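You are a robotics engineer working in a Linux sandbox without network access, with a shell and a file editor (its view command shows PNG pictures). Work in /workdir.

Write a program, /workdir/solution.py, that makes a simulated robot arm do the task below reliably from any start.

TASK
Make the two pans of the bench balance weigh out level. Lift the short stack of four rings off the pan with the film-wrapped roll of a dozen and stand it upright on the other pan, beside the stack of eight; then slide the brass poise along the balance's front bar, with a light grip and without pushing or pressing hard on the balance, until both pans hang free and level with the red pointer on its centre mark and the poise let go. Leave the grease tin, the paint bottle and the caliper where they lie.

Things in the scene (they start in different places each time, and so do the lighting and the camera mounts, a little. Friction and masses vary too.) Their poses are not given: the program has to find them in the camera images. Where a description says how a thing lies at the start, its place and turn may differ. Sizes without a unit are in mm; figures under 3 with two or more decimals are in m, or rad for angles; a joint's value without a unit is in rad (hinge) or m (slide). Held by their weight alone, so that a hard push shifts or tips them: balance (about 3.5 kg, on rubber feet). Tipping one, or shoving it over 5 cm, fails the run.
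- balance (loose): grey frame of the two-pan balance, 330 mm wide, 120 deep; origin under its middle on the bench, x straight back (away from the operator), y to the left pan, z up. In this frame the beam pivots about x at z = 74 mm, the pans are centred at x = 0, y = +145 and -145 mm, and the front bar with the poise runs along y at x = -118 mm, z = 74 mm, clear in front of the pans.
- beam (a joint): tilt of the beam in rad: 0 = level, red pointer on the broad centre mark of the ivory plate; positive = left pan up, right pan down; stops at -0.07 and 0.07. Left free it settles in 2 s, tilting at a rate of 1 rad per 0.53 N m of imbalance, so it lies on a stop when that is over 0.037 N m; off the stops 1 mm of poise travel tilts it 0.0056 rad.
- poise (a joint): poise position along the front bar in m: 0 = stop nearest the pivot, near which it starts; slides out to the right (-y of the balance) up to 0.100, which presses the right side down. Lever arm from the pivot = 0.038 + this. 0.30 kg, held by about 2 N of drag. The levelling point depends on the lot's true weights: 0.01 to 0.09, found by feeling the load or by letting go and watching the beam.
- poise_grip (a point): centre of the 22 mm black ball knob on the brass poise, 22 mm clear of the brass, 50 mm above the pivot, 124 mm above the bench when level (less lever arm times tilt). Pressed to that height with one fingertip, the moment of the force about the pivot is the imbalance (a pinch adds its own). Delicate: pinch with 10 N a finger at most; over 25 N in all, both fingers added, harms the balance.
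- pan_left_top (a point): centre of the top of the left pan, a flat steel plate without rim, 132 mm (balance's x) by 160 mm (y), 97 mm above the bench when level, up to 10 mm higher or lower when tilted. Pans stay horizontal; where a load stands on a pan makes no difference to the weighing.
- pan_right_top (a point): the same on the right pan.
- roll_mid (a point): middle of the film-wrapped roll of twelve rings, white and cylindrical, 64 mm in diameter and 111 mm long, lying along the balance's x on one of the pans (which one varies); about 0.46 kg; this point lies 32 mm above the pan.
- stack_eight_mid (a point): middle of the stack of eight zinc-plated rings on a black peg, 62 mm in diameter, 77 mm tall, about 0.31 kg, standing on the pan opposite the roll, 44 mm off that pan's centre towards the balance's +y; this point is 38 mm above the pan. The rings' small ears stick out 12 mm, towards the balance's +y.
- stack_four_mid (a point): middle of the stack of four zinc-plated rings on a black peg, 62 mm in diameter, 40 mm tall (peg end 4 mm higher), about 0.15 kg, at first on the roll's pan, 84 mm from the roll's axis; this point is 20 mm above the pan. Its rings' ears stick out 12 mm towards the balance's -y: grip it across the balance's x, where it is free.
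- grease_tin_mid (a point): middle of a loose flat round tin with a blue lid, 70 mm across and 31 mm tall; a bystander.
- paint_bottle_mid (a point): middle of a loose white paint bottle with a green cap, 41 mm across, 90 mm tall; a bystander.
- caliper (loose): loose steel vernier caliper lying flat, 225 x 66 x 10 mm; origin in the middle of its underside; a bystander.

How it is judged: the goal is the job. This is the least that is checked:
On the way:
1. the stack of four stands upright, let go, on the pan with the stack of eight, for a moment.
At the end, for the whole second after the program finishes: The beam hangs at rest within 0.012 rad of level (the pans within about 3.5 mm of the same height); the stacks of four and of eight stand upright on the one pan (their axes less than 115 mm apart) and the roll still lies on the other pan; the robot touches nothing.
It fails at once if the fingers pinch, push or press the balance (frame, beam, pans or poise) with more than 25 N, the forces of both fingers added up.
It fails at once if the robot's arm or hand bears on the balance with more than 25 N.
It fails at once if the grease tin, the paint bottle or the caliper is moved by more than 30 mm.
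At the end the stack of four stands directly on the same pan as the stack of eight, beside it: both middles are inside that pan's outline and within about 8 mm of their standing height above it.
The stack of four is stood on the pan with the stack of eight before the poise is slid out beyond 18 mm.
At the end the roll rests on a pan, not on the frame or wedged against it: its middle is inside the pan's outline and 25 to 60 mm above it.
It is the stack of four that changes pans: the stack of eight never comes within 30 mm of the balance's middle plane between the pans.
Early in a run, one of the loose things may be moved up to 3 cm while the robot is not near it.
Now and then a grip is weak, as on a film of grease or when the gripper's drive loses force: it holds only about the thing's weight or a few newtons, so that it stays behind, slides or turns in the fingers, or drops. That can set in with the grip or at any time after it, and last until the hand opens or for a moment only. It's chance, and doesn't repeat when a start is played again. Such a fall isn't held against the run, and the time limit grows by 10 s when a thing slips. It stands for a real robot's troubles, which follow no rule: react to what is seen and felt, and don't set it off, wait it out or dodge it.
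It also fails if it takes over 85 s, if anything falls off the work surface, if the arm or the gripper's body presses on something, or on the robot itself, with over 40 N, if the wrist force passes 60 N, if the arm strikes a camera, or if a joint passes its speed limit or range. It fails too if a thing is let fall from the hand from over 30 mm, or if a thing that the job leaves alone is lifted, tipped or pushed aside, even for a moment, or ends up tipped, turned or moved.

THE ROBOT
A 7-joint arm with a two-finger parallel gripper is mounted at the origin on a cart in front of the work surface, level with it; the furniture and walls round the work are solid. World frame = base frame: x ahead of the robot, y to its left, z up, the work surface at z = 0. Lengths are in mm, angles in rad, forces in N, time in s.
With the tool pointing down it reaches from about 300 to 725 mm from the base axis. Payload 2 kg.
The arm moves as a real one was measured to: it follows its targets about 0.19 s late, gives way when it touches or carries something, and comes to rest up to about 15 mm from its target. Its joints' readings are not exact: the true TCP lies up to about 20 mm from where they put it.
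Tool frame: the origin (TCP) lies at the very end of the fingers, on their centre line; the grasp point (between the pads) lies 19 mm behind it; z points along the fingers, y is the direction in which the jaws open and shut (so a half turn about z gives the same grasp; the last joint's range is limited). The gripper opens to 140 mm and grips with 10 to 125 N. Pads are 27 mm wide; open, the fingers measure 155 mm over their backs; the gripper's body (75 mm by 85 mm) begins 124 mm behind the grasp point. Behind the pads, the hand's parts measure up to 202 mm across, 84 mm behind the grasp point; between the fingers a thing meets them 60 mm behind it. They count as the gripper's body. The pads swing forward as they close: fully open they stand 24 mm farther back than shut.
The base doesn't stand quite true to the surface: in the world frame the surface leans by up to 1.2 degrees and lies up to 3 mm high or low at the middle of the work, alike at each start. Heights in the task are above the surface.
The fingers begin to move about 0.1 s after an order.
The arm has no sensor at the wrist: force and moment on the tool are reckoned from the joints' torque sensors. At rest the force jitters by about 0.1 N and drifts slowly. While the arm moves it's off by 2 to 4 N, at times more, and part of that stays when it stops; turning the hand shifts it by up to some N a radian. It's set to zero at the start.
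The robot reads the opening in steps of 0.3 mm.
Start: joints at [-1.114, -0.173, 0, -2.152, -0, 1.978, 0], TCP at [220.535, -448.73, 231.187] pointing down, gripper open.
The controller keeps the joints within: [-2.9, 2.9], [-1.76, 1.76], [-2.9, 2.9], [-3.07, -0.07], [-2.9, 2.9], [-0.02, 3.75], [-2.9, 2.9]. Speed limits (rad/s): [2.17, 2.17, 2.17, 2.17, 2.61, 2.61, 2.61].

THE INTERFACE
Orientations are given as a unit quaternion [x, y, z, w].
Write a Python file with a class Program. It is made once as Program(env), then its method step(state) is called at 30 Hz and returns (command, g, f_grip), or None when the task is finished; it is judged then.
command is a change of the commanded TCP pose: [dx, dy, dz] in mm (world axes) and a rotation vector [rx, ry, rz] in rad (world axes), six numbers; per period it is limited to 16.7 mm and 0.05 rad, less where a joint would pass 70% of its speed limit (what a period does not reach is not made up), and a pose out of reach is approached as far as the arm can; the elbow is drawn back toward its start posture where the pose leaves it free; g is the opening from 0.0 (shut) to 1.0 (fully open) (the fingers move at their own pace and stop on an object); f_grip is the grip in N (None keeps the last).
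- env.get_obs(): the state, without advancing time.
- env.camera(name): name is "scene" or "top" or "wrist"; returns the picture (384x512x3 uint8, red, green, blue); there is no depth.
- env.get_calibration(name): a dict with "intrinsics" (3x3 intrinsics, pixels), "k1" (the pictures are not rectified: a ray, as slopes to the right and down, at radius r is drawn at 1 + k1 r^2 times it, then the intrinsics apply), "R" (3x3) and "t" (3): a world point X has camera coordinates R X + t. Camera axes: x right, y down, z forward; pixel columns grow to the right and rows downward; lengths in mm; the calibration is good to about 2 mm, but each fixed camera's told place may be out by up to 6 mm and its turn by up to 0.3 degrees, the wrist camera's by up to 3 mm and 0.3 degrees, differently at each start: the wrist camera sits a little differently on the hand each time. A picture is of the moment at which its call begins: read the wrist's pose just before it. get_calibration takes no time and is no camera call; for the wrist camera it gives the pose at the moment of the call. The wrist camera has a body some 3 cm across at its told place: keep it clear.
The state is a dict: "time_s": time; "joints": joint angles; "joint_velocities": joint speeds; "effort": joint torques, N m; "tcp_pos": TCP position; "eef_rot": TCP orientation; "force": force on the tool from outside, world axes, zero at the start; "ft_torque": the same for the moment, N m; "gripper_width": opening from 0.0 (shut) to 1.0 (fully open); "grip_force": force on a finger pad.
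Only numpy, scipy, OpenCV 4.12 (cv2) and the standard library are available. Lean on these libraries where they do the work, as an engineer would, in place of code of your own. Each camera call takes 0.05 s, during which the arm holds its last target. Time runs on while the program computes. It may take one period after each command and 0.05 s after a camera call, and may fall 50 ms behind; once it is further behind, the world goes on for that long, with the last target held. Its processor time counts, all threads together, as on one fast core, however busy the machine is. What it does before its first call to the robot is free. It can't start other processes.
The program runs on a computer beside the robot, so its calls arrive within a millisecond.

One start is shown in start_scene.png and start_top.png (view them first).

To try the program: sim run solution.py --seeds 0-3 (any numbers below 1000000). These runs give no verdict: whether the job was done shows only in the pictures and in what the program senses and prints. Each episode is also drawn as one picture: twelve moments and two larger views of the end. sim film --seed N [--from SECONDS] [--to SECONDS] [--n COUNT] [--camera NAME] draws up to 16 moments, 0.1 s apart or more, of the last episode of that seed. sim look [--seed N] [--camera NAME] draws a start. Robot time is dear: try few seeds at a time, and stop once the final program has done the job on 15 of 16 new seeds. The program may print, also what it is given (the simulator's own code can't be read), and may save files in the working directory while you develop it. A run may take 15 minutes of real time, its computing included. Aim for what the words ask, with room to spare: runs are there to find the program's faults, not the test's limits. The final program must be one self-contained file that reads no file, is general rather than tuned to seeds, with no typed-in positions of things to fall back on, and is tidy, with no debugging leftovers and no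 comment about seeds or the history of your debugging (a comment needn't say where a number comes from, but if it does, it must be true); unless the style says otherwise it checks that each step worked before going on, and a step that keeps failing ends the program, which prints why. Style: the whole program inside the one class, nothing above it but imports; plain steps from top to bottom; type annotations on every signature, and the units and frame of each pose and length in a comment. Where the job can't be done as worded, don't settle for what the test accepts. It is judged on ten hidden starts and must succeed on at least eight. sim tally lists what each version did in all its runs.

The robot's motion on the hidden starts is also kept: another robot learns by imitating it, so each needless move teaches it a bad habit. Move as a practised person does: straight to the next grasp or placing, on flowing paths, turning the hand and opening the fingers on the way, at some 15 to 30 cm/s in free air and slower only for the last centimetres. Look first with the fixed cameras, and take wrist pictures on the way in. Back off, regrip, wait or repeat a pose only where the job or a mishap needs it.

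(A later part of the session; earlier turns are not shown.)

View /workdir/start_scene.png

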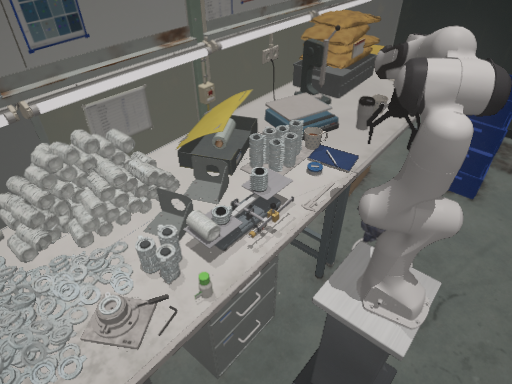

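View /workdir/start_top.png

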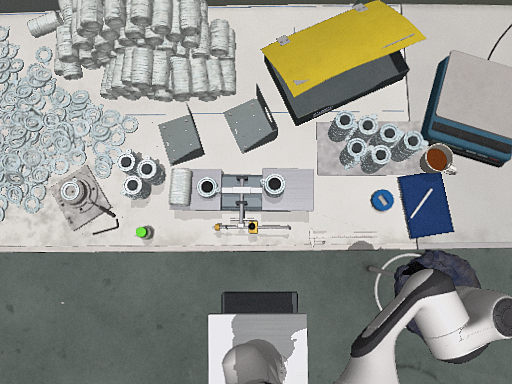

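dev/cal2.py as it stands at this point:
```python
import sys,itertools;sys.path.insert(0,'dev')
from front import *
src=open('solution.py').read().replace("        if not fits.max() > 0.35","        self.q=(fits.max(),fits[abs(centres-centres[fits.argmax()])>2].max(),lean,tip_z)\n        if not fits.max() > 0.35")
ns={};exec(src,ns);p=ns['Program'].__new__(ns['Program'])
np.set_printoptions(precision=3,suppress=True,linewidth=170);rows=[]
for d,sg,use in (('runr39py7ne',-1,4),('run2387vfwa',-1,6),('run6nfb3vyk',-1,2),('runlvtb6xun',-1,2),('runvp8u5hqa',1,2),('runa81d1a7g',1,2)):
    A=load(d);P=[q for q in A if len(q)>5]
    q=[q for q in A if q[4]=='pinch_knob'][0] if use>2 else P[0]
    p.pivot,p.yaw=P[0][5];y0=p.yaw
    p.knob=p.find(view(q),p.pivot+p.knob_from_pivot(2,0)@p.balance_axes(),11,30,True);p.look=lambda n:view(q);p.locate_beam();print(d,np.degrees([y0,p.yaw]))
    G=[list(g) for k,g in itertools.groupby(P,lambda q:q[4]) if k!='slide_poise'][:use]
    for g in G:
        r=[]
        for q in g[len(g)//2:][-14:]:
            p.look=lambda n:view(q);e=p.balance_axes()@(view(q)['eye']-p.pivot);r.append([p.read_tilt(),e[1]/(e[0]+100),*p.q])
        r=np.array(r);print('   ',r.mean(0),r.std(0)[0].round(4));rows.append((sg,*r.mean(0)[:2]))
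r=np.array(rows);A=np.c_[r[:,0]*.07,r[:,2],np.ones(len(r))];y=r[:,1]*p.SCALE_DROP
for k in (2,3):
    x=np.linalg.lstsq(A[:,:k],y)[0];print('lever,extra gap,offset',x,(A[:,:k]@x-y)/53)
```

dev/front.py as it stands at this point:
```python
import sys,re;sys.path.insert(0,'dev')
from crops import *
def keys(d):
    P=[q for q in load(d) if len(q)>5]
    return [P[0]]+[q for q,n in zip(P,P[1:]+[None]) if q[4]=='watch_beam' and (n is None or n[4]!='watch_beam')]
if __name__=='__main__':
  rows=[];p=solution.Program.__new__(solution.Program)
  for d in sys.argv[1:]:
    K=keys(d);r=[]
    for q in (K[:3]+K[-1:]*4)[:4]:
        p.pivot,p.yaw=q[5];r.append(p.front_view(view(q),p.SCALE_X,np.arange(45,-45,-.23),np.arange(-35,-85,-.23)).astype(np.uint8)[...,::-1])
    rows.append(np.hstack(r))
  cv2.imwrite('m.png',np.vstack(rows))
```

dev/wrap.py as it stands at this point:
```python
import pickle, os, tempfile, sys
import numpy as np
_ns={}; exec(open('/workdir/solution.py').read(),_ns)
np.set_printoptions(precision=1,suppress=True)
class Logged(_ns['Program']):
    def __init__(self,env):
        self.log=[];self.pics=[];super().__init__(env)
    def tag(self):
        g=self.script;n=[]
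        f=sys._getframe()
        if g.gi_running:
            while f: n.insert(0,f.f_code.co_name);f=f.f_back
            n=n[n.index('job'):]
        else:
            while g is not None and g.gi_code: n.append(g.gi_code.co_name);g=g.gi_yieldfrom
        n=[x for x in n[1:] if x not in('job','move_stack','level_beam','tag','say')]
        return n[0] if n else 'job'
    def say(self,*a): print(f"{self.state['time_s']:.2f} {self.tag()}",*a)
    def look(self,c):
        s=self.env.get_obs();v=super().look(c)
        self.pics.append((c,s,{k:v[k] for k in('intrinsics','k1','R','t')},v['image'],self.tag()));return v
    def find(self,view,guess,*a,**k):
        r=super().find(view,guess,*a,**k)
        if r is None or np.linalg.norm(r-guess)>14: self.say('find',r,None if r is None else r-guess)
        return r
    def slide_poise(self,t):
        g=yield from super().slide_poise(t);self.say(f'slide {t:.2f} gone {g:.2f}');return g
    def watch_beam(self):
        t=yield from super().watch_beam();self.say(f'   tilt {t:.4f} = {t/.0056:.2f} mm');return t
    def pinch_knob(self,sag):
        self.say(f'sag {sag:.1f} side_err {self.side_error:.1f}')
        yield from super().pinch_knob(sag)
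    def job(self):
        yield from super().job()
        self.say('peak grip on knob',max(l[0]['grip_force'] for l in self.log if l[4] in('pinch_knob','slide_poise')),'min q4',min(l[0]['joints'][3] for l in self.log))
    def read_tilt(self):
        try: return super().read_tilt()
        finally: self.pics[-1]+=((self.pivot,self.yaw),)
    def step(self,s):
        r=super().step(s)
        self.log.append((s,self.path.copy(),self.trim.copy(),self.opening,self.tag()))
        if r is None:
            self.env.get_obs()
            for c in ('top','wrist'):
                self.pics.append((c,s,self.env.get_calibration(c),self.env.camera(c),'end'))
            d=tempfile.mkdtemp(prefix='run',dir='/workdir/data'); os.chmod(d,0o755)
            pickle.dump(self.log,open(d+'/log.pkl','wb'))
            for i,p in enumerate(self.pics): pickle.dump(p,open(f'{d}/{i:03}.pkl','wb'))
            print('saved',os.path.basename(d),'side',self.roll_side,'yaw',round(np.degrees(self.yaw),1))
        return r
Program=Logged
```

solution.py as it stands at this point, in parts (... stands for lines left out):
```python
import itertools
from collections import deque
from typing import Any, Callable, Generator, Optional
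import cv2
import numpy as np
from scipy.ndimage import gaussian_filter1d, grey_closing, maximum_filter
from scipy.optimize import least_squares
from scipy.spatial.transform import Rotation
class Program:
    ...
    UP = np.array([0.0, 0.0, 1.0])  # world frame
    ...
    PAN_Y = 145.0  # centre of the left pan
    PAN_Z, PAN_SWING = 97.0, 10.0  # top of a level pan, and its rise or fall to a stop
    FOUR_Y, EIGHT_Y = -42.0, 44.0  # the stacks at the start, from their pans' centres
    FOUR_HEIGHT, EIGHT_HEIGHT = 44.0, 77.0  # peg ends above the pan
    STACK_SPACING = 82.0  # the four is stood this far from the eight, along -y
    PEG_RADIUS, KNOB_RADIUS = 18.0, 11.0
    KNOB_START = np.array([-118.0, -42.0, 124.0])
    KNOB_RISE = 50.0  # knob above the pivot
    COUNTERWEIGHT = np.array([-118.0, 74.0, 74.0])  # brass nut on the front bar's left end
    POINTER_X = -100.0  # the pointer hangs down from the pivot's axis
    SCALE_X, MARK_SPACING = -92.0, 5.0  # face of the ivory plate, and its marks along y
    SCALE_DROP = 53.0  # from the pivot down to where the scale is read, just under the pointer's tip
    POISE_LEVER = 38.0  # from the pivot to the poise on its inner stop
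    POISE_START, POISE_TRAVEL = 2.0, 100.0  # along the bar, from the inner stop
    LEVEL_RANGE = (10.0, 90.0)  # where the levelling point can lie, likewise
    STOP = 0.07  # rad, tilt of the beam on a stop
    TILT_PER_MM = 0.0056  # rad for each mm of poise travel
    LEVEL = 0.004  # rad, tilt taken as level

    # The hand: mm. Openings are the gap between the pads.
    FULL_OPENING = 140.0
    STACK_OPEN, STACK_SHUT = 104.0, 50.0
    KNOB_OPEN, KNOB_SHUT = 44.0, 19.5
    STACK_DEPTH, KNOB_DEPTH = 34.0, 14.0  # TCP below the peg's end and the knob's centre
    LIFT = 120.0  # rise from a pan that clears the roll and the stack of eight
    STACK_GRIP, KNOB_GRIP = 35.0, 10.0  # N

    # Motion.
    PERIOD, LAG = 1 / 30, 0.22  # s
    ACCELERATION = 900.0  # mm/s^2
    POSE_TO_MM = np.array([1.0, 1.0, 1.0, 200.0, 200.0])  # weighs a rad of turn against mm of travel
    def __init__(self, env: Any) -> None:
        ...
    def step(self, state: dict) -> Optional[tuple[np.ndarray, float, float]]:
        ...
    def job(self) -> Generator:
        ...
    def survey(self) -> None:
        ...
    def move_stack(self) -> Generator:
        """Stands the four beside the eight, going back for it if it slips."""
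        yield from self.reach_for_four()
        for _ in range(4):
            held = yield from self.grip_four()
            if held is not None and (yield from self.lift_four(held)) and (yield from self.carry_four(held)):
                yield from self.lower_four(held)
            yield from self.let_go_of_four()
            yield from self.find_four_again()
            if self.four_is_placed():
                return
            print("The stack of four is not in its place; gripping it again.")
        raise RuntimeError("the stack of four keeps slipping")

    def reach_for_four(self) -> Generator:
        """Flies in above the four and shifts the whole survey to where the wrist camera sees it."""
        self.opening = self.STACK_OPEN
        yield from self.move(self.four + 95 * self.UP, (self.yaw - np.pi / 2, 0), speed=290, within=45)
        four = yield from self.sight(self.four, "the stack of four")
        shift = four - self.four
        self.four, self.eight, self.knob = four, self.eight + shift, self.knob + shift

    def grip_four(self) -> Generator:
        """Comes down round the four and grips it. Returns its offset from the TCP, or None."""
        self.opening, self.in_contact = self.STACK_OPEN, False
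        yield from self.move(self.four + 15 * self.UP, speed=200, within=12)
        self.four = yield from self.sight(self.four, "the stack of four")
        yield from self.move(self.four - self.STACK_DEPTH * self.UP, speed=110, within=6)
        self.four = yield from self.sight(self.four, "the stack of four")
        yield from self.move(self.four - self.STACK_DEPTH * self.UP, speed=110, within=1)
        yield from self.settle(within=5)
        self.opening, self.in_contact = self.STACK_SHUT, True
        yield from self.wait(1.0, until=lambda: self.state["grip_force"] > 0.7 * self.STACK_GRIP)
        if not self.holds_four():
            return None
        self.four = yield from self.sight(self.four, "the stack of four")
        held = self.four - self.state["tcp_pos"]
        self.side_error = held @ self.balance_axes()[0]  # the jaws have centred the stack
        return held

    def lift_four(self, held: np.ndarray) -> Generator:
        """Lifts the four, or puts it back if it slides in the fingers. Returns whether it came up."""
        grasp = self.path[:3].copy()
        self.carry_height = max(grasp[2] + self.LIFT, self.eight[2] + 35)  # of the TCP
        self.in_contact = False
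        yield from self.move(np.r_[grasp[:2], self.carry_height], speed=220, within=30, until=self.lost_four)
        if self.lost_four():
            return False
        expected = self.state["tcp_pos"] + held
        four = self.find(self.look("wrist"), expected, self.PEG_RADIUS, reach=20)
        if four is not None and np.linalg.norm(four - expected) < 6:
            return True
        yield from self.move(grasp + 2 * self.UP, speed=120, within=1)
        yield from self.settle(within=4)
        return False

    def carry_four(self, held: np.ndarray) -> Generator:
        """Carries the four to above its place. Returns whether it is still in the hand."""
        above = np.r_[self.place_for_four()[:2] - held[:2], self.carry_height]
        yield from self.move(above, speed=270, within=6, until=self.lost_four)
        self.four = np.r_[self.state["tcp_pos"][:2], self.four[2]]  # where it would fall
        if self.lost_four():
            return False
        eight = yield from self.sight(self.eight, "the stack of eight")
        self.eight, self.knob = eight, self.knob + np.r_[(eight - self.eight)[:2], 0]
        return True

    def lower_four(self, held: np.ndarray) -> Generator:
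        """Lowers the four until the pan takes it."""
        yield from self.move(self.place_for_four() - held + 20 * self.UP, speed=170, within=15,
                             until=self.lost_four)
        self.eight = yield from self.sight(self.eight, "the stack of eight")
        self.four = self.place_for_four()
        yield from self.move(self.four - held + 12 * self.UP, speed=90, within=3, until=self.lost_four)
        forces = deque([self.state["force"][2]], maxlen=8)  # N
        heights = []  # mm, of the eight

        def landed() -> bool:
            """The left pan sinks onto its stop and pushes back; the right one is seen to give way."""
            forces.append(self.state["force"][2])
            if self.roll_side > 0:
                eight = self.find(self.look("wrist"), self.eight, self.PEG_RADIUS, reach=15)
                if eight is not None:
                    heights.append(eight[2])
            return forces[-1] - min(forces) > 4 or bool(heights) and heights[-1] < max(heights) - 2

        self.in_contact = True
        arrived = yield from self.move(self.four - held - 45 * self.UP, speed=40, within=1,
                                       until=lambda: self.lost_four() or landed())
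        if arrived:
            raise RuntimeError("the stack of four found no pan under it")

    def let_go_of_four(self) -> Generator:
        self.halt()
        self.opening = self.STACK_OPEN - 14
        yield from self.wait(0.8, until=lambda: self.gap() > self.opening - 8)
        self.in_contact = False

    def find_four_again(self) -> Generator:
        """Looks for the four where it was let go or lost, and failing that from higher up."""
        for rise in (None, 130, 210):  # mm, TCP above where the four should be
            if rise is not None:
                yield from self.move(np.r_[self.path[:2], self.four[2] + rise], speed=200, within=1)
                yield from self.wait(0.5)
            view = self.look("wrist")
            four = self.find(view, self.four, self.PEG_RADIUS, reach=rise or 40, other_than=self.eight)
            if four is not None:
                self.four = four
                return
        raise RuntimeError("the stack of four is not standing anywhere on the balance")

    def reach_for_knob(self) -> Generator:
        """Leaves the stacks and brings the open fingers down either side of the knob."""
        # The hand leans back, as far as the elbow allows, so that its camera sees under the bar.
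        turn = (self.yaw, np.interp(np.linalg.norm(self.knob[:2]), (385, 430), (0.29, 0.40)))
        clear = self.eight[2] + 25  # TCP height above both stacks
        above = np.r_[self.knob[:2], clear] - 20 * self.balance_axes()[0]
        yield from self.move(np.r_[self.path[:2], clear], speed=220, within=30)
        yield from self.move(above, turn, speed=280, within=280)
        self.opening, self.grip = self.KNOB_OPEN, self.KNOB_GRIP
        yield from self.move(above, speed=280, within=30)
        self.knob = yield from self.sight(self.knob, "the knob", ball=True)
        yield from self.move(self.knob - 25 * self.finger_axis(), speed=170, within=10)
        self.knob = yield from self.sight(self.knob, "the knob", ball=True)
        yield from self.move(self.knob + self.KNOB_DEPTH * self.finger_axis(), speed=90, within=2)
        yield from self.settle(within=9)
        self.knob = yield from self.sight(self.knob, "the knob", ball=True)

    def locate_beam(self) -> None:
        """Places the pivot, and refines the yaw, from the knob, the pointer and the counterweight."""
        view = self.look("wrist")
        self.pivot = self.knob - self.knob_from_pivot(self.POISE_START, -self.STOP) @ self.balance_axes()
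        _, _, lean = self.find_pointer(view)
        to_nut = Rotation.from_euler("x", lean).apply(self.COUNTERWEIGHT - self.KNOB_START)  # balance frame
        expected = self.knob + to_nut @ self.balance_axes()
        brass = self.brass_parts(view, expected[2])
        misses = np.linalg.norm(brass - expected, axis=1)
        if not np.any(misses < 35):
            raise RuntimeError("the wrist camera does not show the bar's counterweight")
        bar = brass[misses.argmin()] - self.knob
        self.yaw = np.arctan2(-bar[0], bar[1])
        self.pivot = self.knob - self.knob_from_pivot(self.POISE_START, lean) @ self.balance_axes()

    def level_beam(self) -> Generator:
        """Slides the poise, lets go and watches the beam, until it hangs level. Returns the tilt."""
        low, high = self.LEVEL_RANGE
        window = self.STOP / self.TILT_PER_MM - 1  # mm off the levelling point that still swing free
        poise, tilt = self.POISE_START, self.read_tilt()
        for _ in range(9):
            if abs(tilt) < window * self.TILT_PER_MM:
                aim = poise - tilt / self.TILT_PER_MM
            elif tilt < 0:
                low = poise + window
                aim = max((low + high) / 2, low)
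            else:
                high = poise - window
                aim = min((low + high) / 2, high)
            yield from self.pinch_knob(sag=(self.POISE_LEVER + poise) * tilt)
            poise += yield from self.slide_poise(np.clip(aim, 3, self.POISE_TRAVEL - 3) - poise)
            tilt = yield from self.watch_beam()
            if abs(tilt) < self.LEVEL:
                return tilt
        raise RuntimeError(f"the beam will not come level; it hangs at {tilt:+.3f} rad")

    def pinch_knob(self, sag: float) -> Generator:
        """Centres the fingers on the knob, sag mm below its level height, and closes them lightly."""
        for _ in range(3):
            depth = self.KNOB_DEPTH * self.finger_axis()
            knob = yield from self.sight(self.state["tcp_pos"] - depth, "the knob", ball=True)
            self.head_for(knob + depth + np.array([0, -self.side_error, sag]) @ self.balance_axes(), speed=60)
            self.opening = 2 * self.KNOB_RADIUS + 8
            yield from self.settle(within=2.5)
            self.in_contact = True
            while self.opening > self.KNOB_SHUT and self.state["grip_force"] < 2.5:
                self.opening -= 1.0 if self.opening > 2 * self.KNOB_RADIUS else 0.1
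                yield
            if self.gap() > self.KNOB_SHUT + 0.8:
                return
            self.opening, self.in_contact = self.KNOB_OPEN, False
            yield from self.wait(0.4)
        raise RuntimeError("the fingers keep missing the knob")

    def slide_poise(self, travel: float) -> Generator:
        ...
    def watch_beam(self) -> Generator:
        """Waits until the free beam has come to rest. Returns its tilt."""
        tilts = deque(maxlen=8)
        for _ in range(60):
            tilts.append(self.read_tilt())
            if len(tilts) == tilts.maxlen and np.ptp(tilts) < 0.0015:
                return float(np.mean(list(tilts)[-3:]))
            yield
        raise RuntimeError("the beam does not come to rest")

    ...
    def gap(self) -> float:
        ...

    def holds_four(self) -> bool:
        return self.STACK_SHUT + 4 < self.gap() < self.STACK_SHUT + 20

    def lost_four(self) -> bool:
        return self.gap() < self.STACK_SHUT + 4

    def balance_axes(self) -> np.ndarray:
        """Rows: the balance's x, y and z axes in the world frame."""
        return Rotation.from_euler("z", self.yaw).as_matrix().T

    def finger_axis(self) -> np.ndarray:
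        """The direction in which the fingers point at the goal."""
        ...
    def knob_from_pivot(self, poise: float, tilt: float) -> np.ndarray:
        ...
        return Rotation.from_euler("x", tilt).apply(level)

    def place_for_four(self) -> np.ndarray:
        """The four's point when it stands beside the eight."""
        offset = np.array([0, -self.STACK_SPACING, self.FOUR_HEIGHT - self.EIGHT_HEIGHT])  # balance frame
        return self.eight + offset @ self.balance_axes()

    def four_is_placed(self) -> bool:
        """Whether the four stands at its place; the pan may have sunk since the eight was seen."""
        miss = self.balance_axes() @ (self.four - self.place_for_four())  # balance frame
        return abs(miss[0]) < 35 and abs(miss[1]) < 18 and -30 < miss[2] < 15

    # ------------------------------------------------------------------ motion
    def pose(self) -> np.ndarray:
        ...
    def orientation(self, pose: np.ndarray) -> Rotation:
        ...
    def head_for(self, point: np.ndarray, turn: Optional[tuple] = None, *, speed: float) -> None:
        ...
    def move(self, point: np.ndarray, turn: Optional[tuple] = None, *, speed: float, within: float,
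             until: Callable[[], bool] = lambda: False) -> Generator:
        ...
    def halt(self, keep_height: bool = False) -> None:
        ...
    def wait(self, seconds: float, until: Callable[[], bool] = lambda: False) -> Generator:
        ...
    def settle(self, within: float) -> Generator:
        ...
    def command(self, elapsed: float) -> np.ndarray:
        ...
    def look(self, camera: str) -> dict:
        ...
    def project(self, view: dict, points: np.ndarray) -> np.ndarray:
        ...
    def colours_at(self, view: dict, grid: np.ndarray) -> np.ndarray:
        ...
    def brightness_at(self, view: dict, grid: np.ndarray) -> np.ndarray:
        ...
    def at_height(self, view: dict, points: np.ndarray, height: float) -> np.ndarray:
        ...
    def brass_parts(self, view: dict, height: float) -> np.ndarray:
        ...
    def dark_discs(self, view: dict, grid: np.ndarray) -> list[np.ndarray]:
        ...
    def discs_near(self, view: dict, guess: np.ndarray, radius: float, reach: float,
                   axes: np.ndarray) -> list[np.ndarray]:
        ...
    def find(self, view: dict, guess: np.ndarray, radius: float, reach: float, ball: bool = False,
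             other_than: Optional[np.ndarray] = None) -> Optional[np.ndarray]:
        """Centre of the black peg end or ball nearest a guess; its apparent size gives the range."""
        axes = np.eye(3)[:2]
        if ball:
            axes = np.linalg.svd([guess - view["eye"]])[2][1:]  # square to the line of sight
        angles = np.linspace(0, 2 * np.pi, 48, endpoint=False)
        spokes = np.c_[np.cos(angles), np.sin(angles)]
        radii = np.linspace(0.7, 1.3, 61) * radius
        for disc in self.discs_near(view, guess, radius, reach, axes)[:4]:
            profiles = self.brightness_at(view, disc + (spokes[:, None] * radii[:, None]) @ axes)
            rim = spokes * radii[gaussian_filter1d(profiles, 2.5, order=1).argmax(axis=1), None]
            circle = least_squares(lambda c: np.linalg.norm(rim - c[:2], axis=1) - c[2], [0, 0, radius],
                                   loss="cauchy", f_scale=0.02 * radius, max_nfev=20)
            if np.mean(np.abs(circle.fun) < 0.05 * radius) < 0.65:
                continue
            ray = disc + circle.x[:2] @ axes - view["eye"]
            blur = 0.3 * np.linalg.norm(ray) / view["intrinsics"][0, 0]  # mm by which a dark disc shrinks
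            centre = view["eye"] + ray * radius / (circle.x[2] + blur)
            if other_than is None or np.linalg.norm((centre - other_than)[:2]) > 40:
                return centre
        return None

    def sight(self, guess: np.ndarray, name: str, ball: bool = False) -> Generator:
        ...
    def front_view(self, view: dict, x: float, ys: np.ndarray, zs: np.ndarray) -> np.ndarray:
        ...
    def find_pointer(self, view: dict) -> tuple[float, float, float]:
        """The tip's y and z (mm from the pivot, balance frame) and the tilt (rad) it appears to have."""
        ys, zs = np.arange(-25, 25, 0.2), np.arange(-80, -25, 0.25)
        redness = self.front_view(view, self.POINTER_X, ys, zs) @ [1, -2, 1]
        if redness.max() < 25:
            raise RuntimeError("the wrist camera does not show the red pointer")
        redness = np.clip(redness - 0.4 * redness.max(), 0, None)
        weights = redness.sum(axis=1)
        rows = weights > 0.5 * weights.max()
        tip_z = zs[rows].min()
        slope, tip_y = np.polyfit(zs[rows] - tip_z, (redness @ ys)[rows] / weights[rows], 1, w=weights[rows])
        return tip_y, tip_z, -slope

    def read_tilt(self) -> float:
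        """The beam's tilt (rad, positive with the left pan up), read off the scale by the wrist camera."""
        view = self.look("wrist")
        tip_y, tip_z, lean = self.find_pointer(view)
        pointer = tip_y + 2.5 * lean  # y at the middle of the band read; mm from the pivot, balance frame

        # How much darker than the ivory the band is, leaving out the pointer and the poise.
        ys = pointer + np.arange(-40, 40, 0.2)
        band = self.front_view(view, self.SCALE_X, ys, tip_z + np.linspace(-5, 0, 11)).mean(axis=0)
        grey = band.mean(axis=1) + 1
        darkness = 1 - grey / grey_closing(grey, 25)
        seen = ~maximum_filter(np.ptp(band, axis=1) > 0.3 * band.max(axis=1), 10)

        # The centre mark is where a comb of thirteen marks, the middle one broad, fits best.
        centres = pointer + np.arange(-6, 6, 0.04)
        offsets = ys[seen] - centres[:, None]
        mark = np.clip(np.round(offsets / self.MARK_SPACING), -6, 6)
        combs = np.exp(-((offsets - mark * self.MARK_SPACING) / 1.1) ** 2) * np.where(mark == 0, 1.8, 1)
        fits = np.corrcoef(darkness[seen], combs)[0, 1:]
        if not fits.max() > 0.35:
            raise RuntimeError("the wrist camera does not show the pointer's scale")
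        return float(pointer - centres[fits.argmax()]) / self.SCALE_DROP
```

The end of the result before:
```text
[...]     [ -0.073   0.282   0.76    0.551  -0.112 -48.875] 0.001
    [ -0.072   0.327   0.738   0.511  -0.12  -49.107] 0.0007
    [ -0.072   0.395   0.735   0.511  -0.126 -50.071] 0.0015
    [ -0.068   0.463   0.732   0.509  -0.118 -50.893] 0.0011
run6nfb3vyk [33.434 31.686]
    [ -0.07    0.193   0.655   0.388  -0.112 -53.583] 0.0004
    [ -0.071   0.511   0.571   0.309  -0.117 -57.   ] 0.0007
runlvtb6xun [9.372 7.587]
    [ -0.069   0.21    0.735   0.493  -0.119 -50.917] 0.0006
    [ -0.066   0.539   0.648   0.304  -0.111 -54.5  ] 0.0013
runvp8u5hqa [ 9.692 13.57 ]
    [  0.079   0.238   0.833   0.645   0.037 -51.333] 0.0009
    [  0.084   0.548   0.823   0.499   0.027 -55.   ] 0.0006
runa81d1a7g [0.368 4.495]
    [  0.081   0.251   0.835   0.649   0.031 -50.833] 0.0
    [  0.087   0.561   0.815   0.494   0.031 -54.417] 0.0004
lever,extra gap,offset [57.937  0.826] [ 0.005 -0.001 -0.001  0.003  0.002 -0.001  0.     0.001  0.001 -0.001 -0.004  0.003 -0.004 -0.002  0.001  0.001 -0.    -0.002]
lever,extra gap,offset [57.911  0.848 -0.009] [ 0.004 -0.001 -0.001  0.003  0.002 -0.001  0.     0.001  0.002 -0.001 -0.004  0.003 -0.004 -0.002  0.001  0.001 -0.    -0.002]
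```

```bash
cd /workdir; python3 - <<'E'
s=open('solution.py').read()
def rep(a,b):
    global s
    assert s.count(a)==1,a
    s=s.replace(a,b)
rep("MARK_SPACING = -92.0","MARK_SPACING = -91.2");rep("SCALE_DROP = 53.0","SCALE_DROP = 58.0")
rep("tip_y + 2.5 * lean","tip_y + 3.5 * lean");rep("np.linspace(-5, 0, 11)","np.linspace(-6, -1, 11)")
rep("> 0.3 * band.max","> 0.45 * band.max")
rep("""        redness = self.front_view(view, self.POINTER_X, ys, zs) @ [1, -2, 1]
""","""        red, green, blue = cv2.split(self.front_view(view, self.POINTER_X, ys, zs))
        redness = red - green - np.abs(green - blue)  # nil for greys, tinted steel and brass
""")
rep("""        tilts = deque(maxlen=8)
        for _ in range(60):
            tilts.append(self.read_tilt())
            if len(tilts) == tilts.maxlen and np.ptp(tilts) < 0.0015:
                return float(np.mean(list(tilts)[-3:]))
""","""        tilts = []
        for _ in range(60):
            tilts.append(self.read_tilt())
            recent, before = tilts[-4:], tilts[-8:-4]
            if len(tilts) >= 8 and abs(np.mean(recent) - np.mean(before)) < 0.0015 and np.ptp(tilts[-8:]) < 0.007:
                return float(np.mean(recent))
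""")
open('solution.py','w').write(s)
E
python3 dev/cal2.py | tail -2; sim run dev/wrap.py --seeds 5-8 | tee /tmp/o;  python3 dev/front.py $(grep -oP 'saved \K\S+' /tmp/o)
```

View /workdir/m.png

```text
lever,extra gap,offset [59.042 -0.063] [ 0.006 -0.001 -0.001  0.003  0.002 -0.001  0.     0.     0.001 -0.002 -0.004  0.004 -0.003 -0.002  0.002  0.001  0.001 -0.002]
lever,extra gap,offset [58.882  0.072 -0.057] [ 0.005 -0.001 -0.002  0.003  0.001 -0.001  0.     0.     0.001 -0.002 -0.004  0.004 -0.003 -0.002  0.001  0.001  0.    -0.002]
seed 5: ran (21.77 s)
  peaks (forces smoothed over 0.04 s; joint_speed as a share of its limit): {'wrist_N': 6.08, 'joint_speed': 0.54}
  printed:
    2.32 reach_for_four find [552.9 117.5 140.1] [ 11.7 -11.1   9.1]
    10.42 pinch_knob sag -3.0 side_err 1.4
    13.20 slide_poise slide 49.75 gone 49.82
    14.78 watch_beam    tilt -0.0626 = -11.18 mm
    14.78 pinch_knob sag -5.6 side_err 1.4
    18.33 slide_poise slide 11.18 gone 11.06
    19.75 watch_beam    tilt 0.0022 = 0.40 mm
    Done: the beam hangs free at +0.0022 rad.
    20.37 job peak grip on knob 4.587981998920441 min q4 -2.8041875962325298
    saved runi9i6sfnt side 1 yaw 15.2
seed 6: ran (25.43 s)
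  peaks (forces smoothed over 0.04 s; joint_speed as a share of its limit): {'wrist_N': 6.79, 'joint_speed': 0.44}
  printed:
    2.12 reach_for_four find [566.   28.8 143. ] [  8.4 -13.7  12. ]
    10.22 pinch_knob sag -3.0 side_err 1.6
    13.25 slide_poise slide 49.75 gone 49.51
    14.33 watch_beam    tilt -0.0710 = -12.68 mm
    14.33 pinch_knob sag -6.4 side_err 1.6
    17.72 slide_poise slide 24.99 gone 24.77
    19.22 watch_beam    tilt 0.0474 = 8.47 mm
    19.22 pinch_knob sag 5.4 side_err 1.6
    22.17 slide_poise slide -8.47 gone -8.27
    23.42 watch_beam    tilt 0.0026 = 0.46 mm
    Done: the beam hangs free at +0.0026 rad.
    24.03 job peak grip on knob 4.819778837263584 min q4 -2.9480293309072545
    saved runp09ik5nf side 1 yaw -4.1
seed 7: ran (21.75 s)
  peaks (forces smoothed over 0.04 s; joint_speed as a share of its limit): {'wrist_N': 5.54, 'joint_speed': 0.6}
  printed:
    1.78 reach_for_four find [ 617.7 -147.3  149.5] [ -0.4 -17.9  18.5]
    5.20 carry_four find None None
    5.28 carry_four find [535.8 219.8 191. ] [ 13.3   6.1 -11.5]
    7.35 find_four_again find [554.1 145.8 141.2] [ -0.5   2.6 -15.5]
    10.47 pinch_knob sag -2.9 side_err -0.0
    14.10 slide_poise slide 49.75 gone 49.51
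    15.35 watch_beam    tilt 0.0221 = 3.94 mm
    15.35 pinch_knob sag 2.0 side_err -0.0
    18.82 slide_poise slide -3.94 gone -3.56
    19.73 watch_beam    tilt 0.0009 = 0.15 mm
    Done: the beam hangs free at +0.0009 rad.
    20.35 job peak grip on knob 4.881672486662865 min q4 -2.8487747525938345
    saved runfmy7wene side -1 yaw 11.8
seed 8: ran (21.55 s)
  peaks (forces smoothed over 0.04 s; joint_speed as a share of its limit): {'wrist_N': 5.71, 'joint_speed': 0.49}
  printed:
    2.08 reach_for_four find [508.8  63.3 134.9] [  9.9 -13.6   3.9]
    10.20 pinch_knob sag -2.8 side_err -0.0
    13.58 slide_poise slide 49.75 gone 49.43
    14.92 watch_beam    tilt 0.0245 = 4.37 mm
    14.92 pinch_knob sag 2.2 side_err -0.0
    18.23 slide_poise slide -4.37 gone -4.26
    19.57 watch_beam    tilt -0.0034 = -0.62 mm
    Done: the beam hangs free at -0.0034 rad.
    20.15 job peak grip on knob 5.036776140332222 min q4 -2.9526075698540506
    saved runah6zyqnc side 1 yaw 8.5
seed 5 drawn, picture: /workdir/pics/film_36_5.png
seed 6 drawn, picture: /workdir/pics/film_36_6.png
seed 7 drawn, picture: /workdir/pics/film_36_7.png
seed 8 drawn, picture: /workdir/pics/film_36_8.png
4 run
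```

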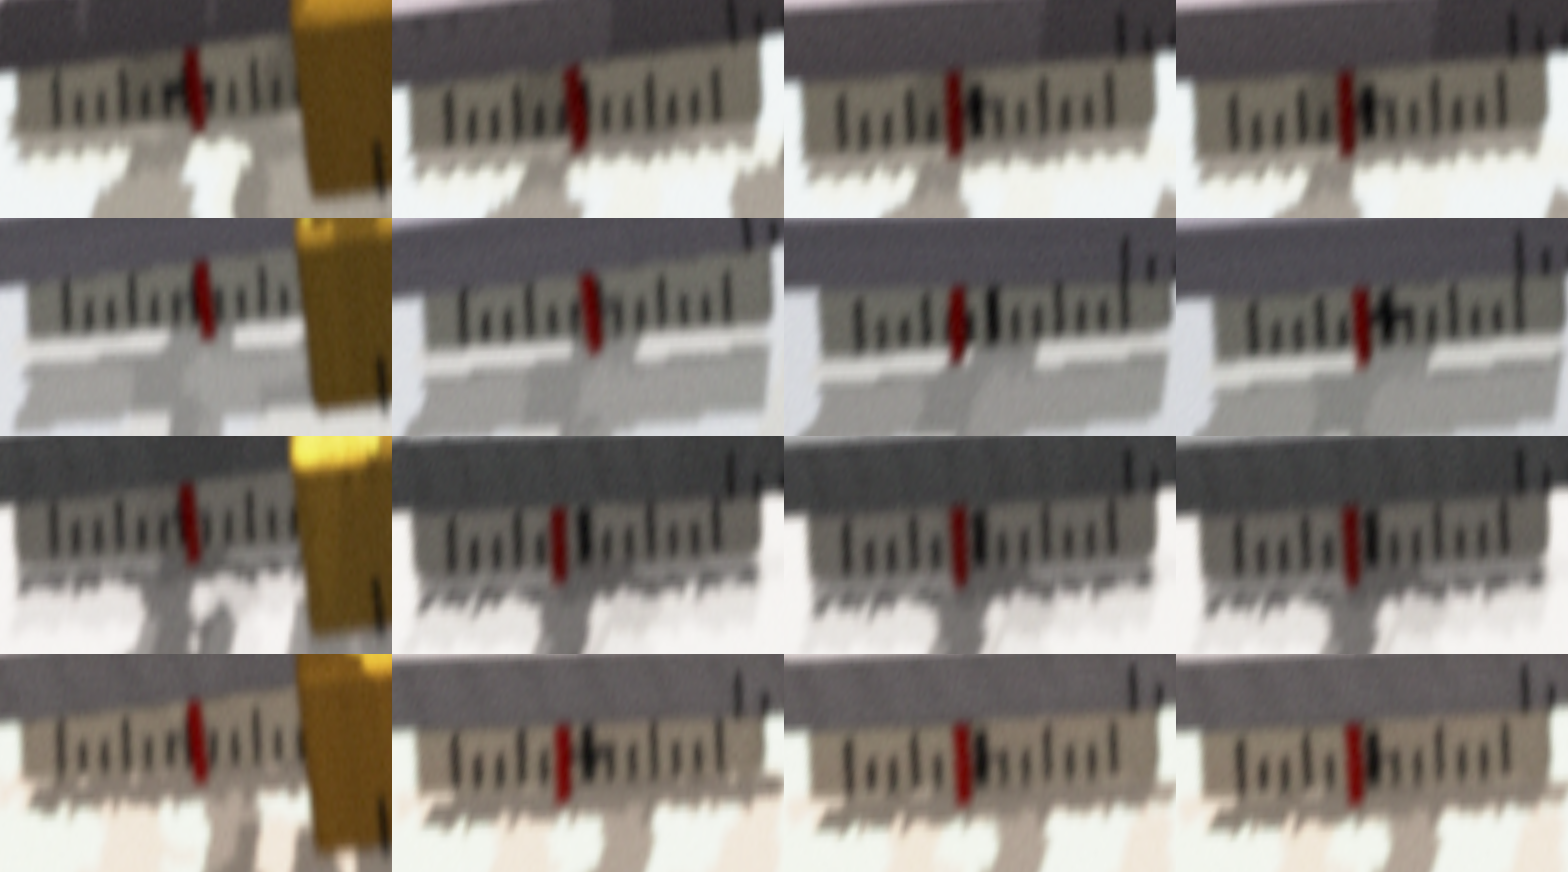

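```bash
cd /workdir; cat > dev/plot.py <<'E'
import pickle,sys,numpy as np,cv2
rows=[]
for d in sys.argv[1:]:
    L=pickle.load(open(f'data/{d}/log.pkl','rb'));t=np.array([l[0]['time_s'] for l in L]);P=np.array([l[0]['tcp_pos'] for l in L])
    v=np.linalg.norm(np.gradient(P,t,axis=0),axis=1);im=np.full((420,1560,3),255,np.uint8);k=1540/26
    for s in range(27):cv2.line(im,(int(s*k),0),(int(s*k),420),(225,)*3);cv2.putText(im,str(s),(int(s*k),415),0,.4,(0,0,0))
    for y,c in ((v,(0,0,0)),((P[:,2]-90)*2,(255,0,0)),(np.array([l[0]['gripper_width']*140 for l in L]),(0,160,0)),((P[:,1]+330)*.6,(0,0,255)),((P[:,0]-350),(0,160,255))):
        cv2.polylines(im,[np.c_[t*k,400-y].astype(np.int32)],False,c,1,cv2.LINE_AA)
    last='';n=0
    for l in L:
        if l[4]!=last:last=l[4];n+=1;cv2.putText(im,last[:9],(int(l[0]['time_s']*k),12+12*(n%3)),0,.4,(0,0,0))
    rows.append(im)
cv2.imwrite('m.png',np.vstack(rows))
E
python3 dev/plot.py runp09ik5nf runfmy7wene
```

View /workdir/m.png

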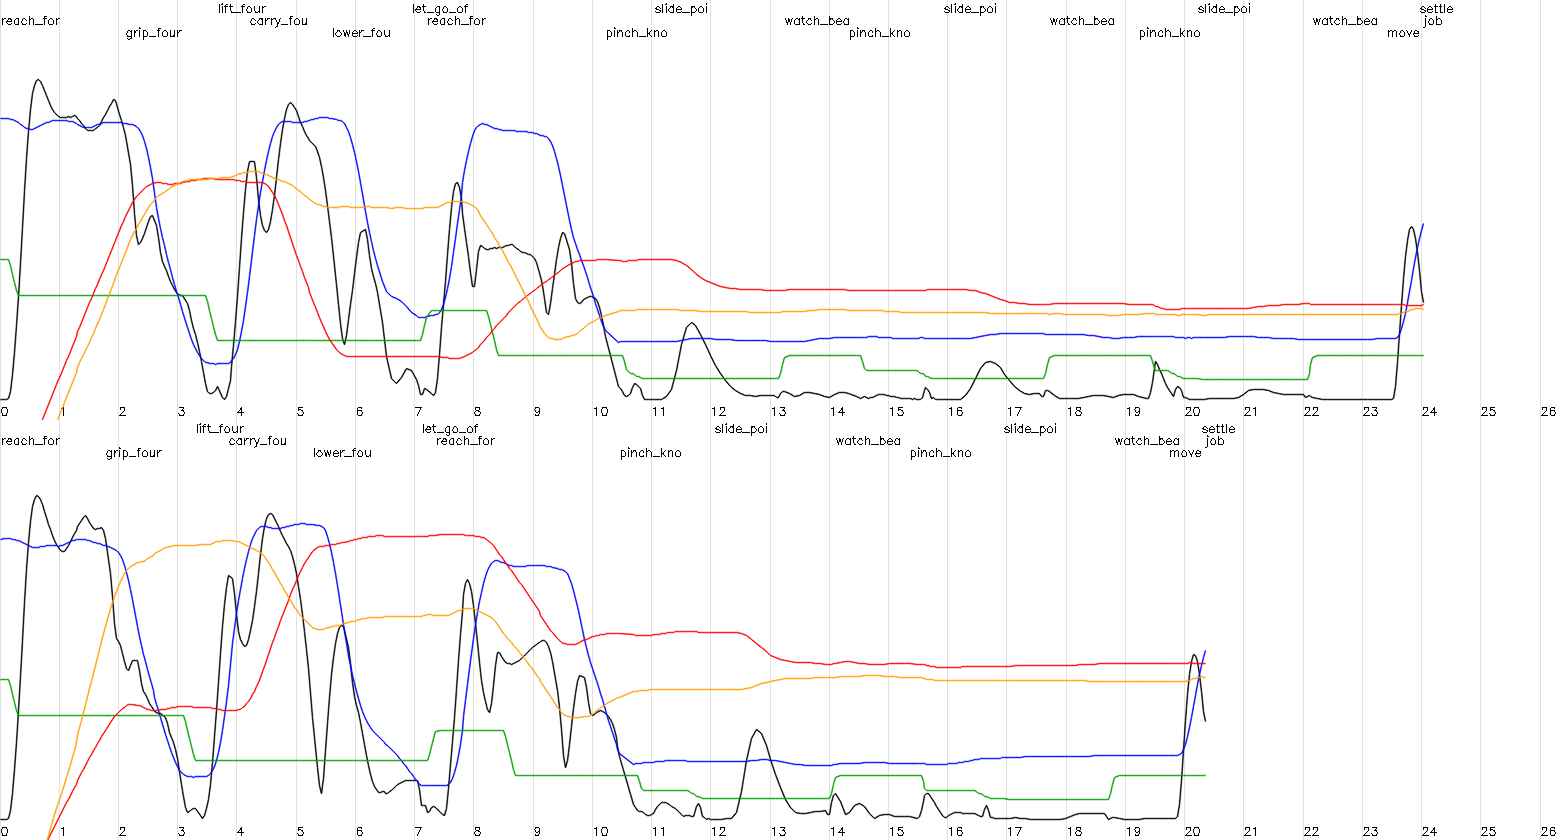

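```bash
cd /workdir; python3 - <<'E'
s=open('solution.py').read()
def rep(a,b):
    global s
    assert s.count(a)==1,a
    s=s.replace(a,b)
def cut(a,b,new=''):
    global s
    i=s.index(a);j=s.index(b,i) if b else len(s);s=s[:i]+new+s[j:]
cut("    def grip_four","    def carry_four",'''    def grip_four(self) -> Generator:
        """Comes down round the four and grips it. Returns its offset from the TCP, or None."""
        self.opening = self.STACK_OPEN
        yield from self.move(self.four + 15 * self.UP, speed=200, within=12)
        for within in (6, 1):
            self.four = yield from self.sight(self.four, "the stack of four")
            blocked = self.force_rises(12)
            if not (yield from self.move(self.four - self.STACK_DEPTH * self.UP, speed=110, within=within,
                                         until=blocked)):
                raise RuntimeError("something is in the way of the fingers beside the stack of four")
        yield from self.settle(within=5)
        self.opening, self.in_contact = self.STACK_SHUT, True
        yield from self.wait(0.7, until=self.holds_four)
        if not self.holds_four():
            return None
        self.four = yield from self.sight(self.four, "the stack of four")
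        held = self.four - self.state["tcp_pos"]
        self.side_error = held @ self.balance_axes()[0]  # the jaws have centred the stack
        return held

    def lift_four(self, held: np.ndarray) -> Generator:
        """Lifts the four, or puts it back if the grip is poor. Returns whether it came up."""
        grasp = self.path[:3].copy()
        self.in_contact = False
        yield from self.move(np.r_[grasp[:2], self.carry_height], speed=220, within=30,
                             until=lambda: not self.holds_four())
        if self.lost_four():
            return False
        expected = self.state["tcp_pos"] + held
        four = self.find(self.look("wrist"), expected, self.PEG_RADIUS, reach=20)
        if self.holds_four() and four is not None and np.linalg.norm(four - expected) < 6:
            return True
        yield from self.move(grasp + 2 * self.UP, speed=120, within=1, until=self.lost_four)
        yield from self.settle(within=4)
        return False

''')
rep("""self.knob + shift
""","""self.knob + shift
        self.carry_height = four[2] - self.STACK_DEPTH + self.LIFT  # of the TCP
""")
cut("        forces = deque([self","        self.in_contact = True\n        arrived",'''        pushed_back = self.force_rises(4)
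        heights = []  # of the eight, mm

        def landed() -> bool:
            """The left pan sinks onto its stop and pushes back; the right one is seen to give way."""
            if self.roll_side > 0:
                eight = self.find(self.look("wrist"), self.eight, self.PEG_RADIUS, reach=15)
                if eight is not None:
                    heights.append(eight[2])
            return pushed_back() or (len(heights) > 0 and heights[-1] < max(heights) - 2)

''')
cut("    def find_four_again","    def reach_for_knob",'''    def find_four_again(self) -> Generator:
        """Looks for the four where it was let go or lost, and failing that from higher up."""
        for reach in (40, 120, 200):  # mm round where it should be
            four = self.find(self.look("wrist"), self.four, self.PEG_RADIUS, reach, accept=self.may_be_four)
            if four is not None:
                self.four = four
                return
            yield from self.move(np.r_[self.path[:2], self.carry_height + reach / 2], speed=200, within=1)
            yield from self.wait(0.5)
        raise RuntimeError("the stack of four is not standing anywhere on the balance")

''')
rep("""        above = np.r_[self.knob[:2], clear] - 20 * self.balance_axes()[0]
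""","""        above = np.r_[self.knob[:2], clear]
""")
cut("        yield from self.move(self.knob - 25 * self.finger","    def locate_beam",'''        yield from self.move(self.knob + 25 * self.UP, speed=170, within=10)
        self.knob = yield from self.sight(self.knob, "the knob", ball=True)
        yield from self.move(self.knob + self.KNOB_DEPTH * self.finger_axis(), speed=90, within=2)
        yield from self.settle(within=12)
        self.knob = yield from self.sight(self.knob, "the knob", ball=True)
        self.head_for(self.knob + self.KNOB_DEPTH * self.finger_axis(), speed=60)

''')
rep("STACK_DEPTH, KNOB_DEPTH = 34.0, 14.0  # TCP below the peg's end and the knob's centre","STACK_DEPTH, KNOB_DEPTH = 34.0, 15.0  # TCP beyond the peg's end and the knob's centre")
rep("self.TILT_PER_MM - 1  # mm","self.TILT_PER_MM - 1.3  # mm")
rep("self.pinch_knob(sag=(self.POISE_LEVER + poise) * tilt)","self.pinch_knob()")
cut("    def pinch_knob","            if self.gap() > self.KNOB_SHUT + 0.8",'''    def pinch_knob(self) -> Generator:
        """Centres the fingers on the knob along the bar and closes them until they just hold it."""
        along = self.balance_axes()[1]
        for _ in range(3):
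            between_pads = self.state["tcp_pos"] - self.KNOB_DEPTH * self.finger_axis()
            knob = yield from self.sight(between_pads, "the knob", ball=True)
            centre = knob @ along - self.side_error  # mm along the bar
            self.head_for(self.goal[:3] + (centre - self.goal[:3] @ along) * along, speed=60)
            yield from self.wait(0.6, until=lambda: abs(centre - self.state["tcp_pos"] @ along) < 3)
            self.opening = 2 * self.KNOB_RADIUS + 6
            while self.opening > self.KNOB_SHUT and self.state["grip_force"] < 2:
                self.in_contact = self.opening < 2 * self.KNOB_RADIUS + 1
                self.opening -= 0.125 if self.in_contact else 1.0
                yield
''')
rep("""        return self.STACK_SHUT + 4 < self.gap() < self.STACK_SHUT + 20
""","""        return not self.lost_four() and self.state["grip_force"] > 0.5 * self.STACK_GRIP
""")
rep("""    def balance_axes(""",'''    def force_rises(self, newtons: float) -> Callable[[], bool]:
        """A test of whether the upward force on the hand has risen that much over its last few calls."""
        forces = deque([self.state["force"][2]], maxlen=8)

        def test() -> bool:
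            forces.append(self.state["force"][2])
            return forces[-1] - min(forces) > newtons

        return test

    def balance_axes(''')
rep("""    def four_is_placed""",'''    def may_be_four(self, peg: np.ndarray) -> bool:
        """Whether a peg is over the balance and is not the eight's."""
        x, y, _ = self.balance_axes() @ (peg - self.eight)  # balance frame, from the eight
        from_middle = y - self.roll_side * self.PAN_Y + self.EIGHT_Y
        return np.hypot(x, y) > 40 and abs(x) < 70 and abs(from_middle) < self.PAN_Y + 80

    def four_is_placed''')
rep("other_than: Optional[np.ndarray] = None)","accept: Callable[[np.ndarray], bool] = lambda point: True)")
rep("if other_than is None or np.linalg.norm((centre - other_than)[:2]) > 40:","if accept(centre):")
rep("axes)[:4]:","axes)[:8]:")
open('solution.py','w').write(s)
s=open('dev/wrap.py').read()
cut("    def pinch_knob","    def read_tilt",'''    pitch=0
    def job(self):
        yield from super().job()
        self.say('peak grip on knob %.1f'%max(l[0]['grip_force'] for l in self.log if l[4] in('pinch_knob','slide_poise')),'min q4 %.2f'%min(l[0]['joints'][3] for l in self.log))
        ax=self.balance_axes();self.opening=120
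        cam=-self.env.get_calibration('wrist')['R'].T@self.env.get_calibration('wrist')['t']
        yield from self.move(self.path[:3]-ax[1]*(ax[1]@(cam-self.pivot))-35*ax[0]-25*self.UP,speed=150,within=1)
        yield from self.wait(0.4);r=[]
        for _ in range(4): r.append(self.read_tilt());yield
        self.say('HEAD-ON %.4f'%np.mean(r))
''')
open('dev/wrap.py','w').write(s)
E
cat > dev/mk.sh <<'E'
cat dev/wrap.py > dev/fault.py; cat >> dev/fault.py <<F
class Program(Logged):
    MODE='$1';t0=None
    def survey(self):
        super().survey()
        if self.MODE=='shift':
            from scipy.spatial.transform import Rotation as R
            r=R.from_euler('z',0.07);c=(self.four+self.eight)/2;d=np.array([-15,26,0])
            self.four,self.eight,self.knob=[r.apply(x-c)+c+d for x in (self.four,self.eight,self.knob)];self.yaw+=0.07
    def step(self,s):
        r=super().step(s)
        if r is None or self.MODE=='shift':return r
        tag,delay,dur={'behind':('lift_four',0,0.45),'early':('lift_four',0.28,0.2),'late':('lower_four',0.35,0.2),'mid':('carry_four',0.7,0.2)}[self.MODE]
        if self.t0 is None and self.tag()==tag:self.t0=s['time_s']+delay
        if self.t0 is not None and 0<=s['time_s']-self.t0<dur:return r[0],63.5/140,r[2]
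        return r
F
E
sh dev/mk.sh shift; sim run dev/fault.py --seeds 12; sh dev/mk.sh behind; sim run dev/fault.py --seeds 13;  sh dev/mk.sh late; sim run dev/fault.py --seeds 14
```

```text
seed 12: ran (22.15 s)
  peaks (forces smoothed over 0.04 s; joint_speed as a share of its limit): {'wrist_N': 6.24, 'joint_speed': 0.62}
  printed:
    1.58 reach_for_four find [ 558.2 -195.4  147.1] [  4.7 -48.8  16.1]
    5.03 carry_four find None None
    5.12 carry_four find [510.8 173.6 190.7] [34.1  9.8 -9.5]
    7.12 find_four_again find [526.5  97.8 142. ] [ -1.9   1.2 -14.7]
    9.07 reach_for_knob find [432.5 -66.5 130.6] [-15.7  10.8  -9.5]
    13.92 slide_poise slide 49.60 gone 49.66
    15.17 watch_beam    tilt -0.0147 = -2.62 mm
    17.85 slide_poise slide 2.62 gone 2.69
    18.43 watch_beam    tilt 0.0014 = 0.25 mm
    Done: the beam hangs free at +0.0014 rad.
    19.08 job peak grip on knob 4.5 min q4 -2.93
    20.75 job HEAD-ON 0.0021
    saved runufi174j0 side -1 yaw 8.3
seed 12 drawn, picture: /workdir/pics/film_37_12.png
1 run
seed 13: ran (29.67 s)
  peaks (forces smoothed over 0.04 s; joint_speed as a share of its limit): {'wrist_N': 21.14, 'joint_speed': 0.62}
  printed:
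    1.68 reach_for_four find [ 596.1 -173.   152.9] [ -1.8 -16.6  21.9]
    5.10 find_four_again find [ 589.1 -175.9  146.3] [-15.9 -10.7  -0.3]
    The stack of four is not in its place; gripping it again.
    5.32 grip_four find [ 603.1 -179.3  149.5] [14.  -3.3  3.2]
    8.72 carry_four find [506.8 188.  192.8] [ 12.2   3.4 -13.1]
    10.82 find_four_again find [526.8 115.9 142.8] [ -0.8   3.9 -16.3]
    12.77 reach_for_knob find [452.4 -54.  134.9] [ -3.9   8.2 -11. ]
    17.12 slide_poise slide 49.60 gone 49.44
    18.20 watch_beam    tilt 0.0676 = 12.07 mm
    20.82 slide_poise slide -24.72 gone -24.88
    22.32 watch_beam    tilt -0.0447 = -7.97 mm
    24.95 slide_poise slide 7.97 gone 7.60
    26.12 watch_beam    tilt -0.0031 = -0.55 mm
    Done: the beam hangs free at -0.0031 rad.
    26.77 job peak grip on knob 5.2 min q4 -2.87
    28.27 job HEAD-ON -0.0034
    saved run8ed78jj5 side -1 yaw 14.1
seed 13 drawn, picture: /workdir/pics/film_38_13.png
1 run
seed 14: ran (25.42 s, 0.05 s of it while the program computed)
  peaks (forces smoothed over 0.04 s; joint_speed as a share of its limit): {'wrist_N': 4.62, 'joint_speed': 0.5}
  printed:
    2.08 reach_for_four find [522.9  43.3 143.4] [  9.2 -22.9  12.4]
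    12.22 slide_poise slide 49.60 gone 49.11
    13.22 watch_beam    tilt -0.0684 = -12.22 mm
    15.77 slide_poise slide 25.04 gone 24.63
    17.18 watch_beam    tilt 0.0179 = 3.20 mm
    20.48 slide_poise slide -3.20 gone -3.03
    21.65 watch_beam    tilt -0.0017 = -0.31 mm
    Done: the beam hangs free at -0.0017 rad.
    22.23 job peak grip on knob 4.4 min q4 -2.94
    23.97 job HEAD-ON -0.0055
    saved runivicxfap side 1 yaw 6.1
seed 14 drawn, picture: /workdir/pics/film_39_14.png
1 run
```

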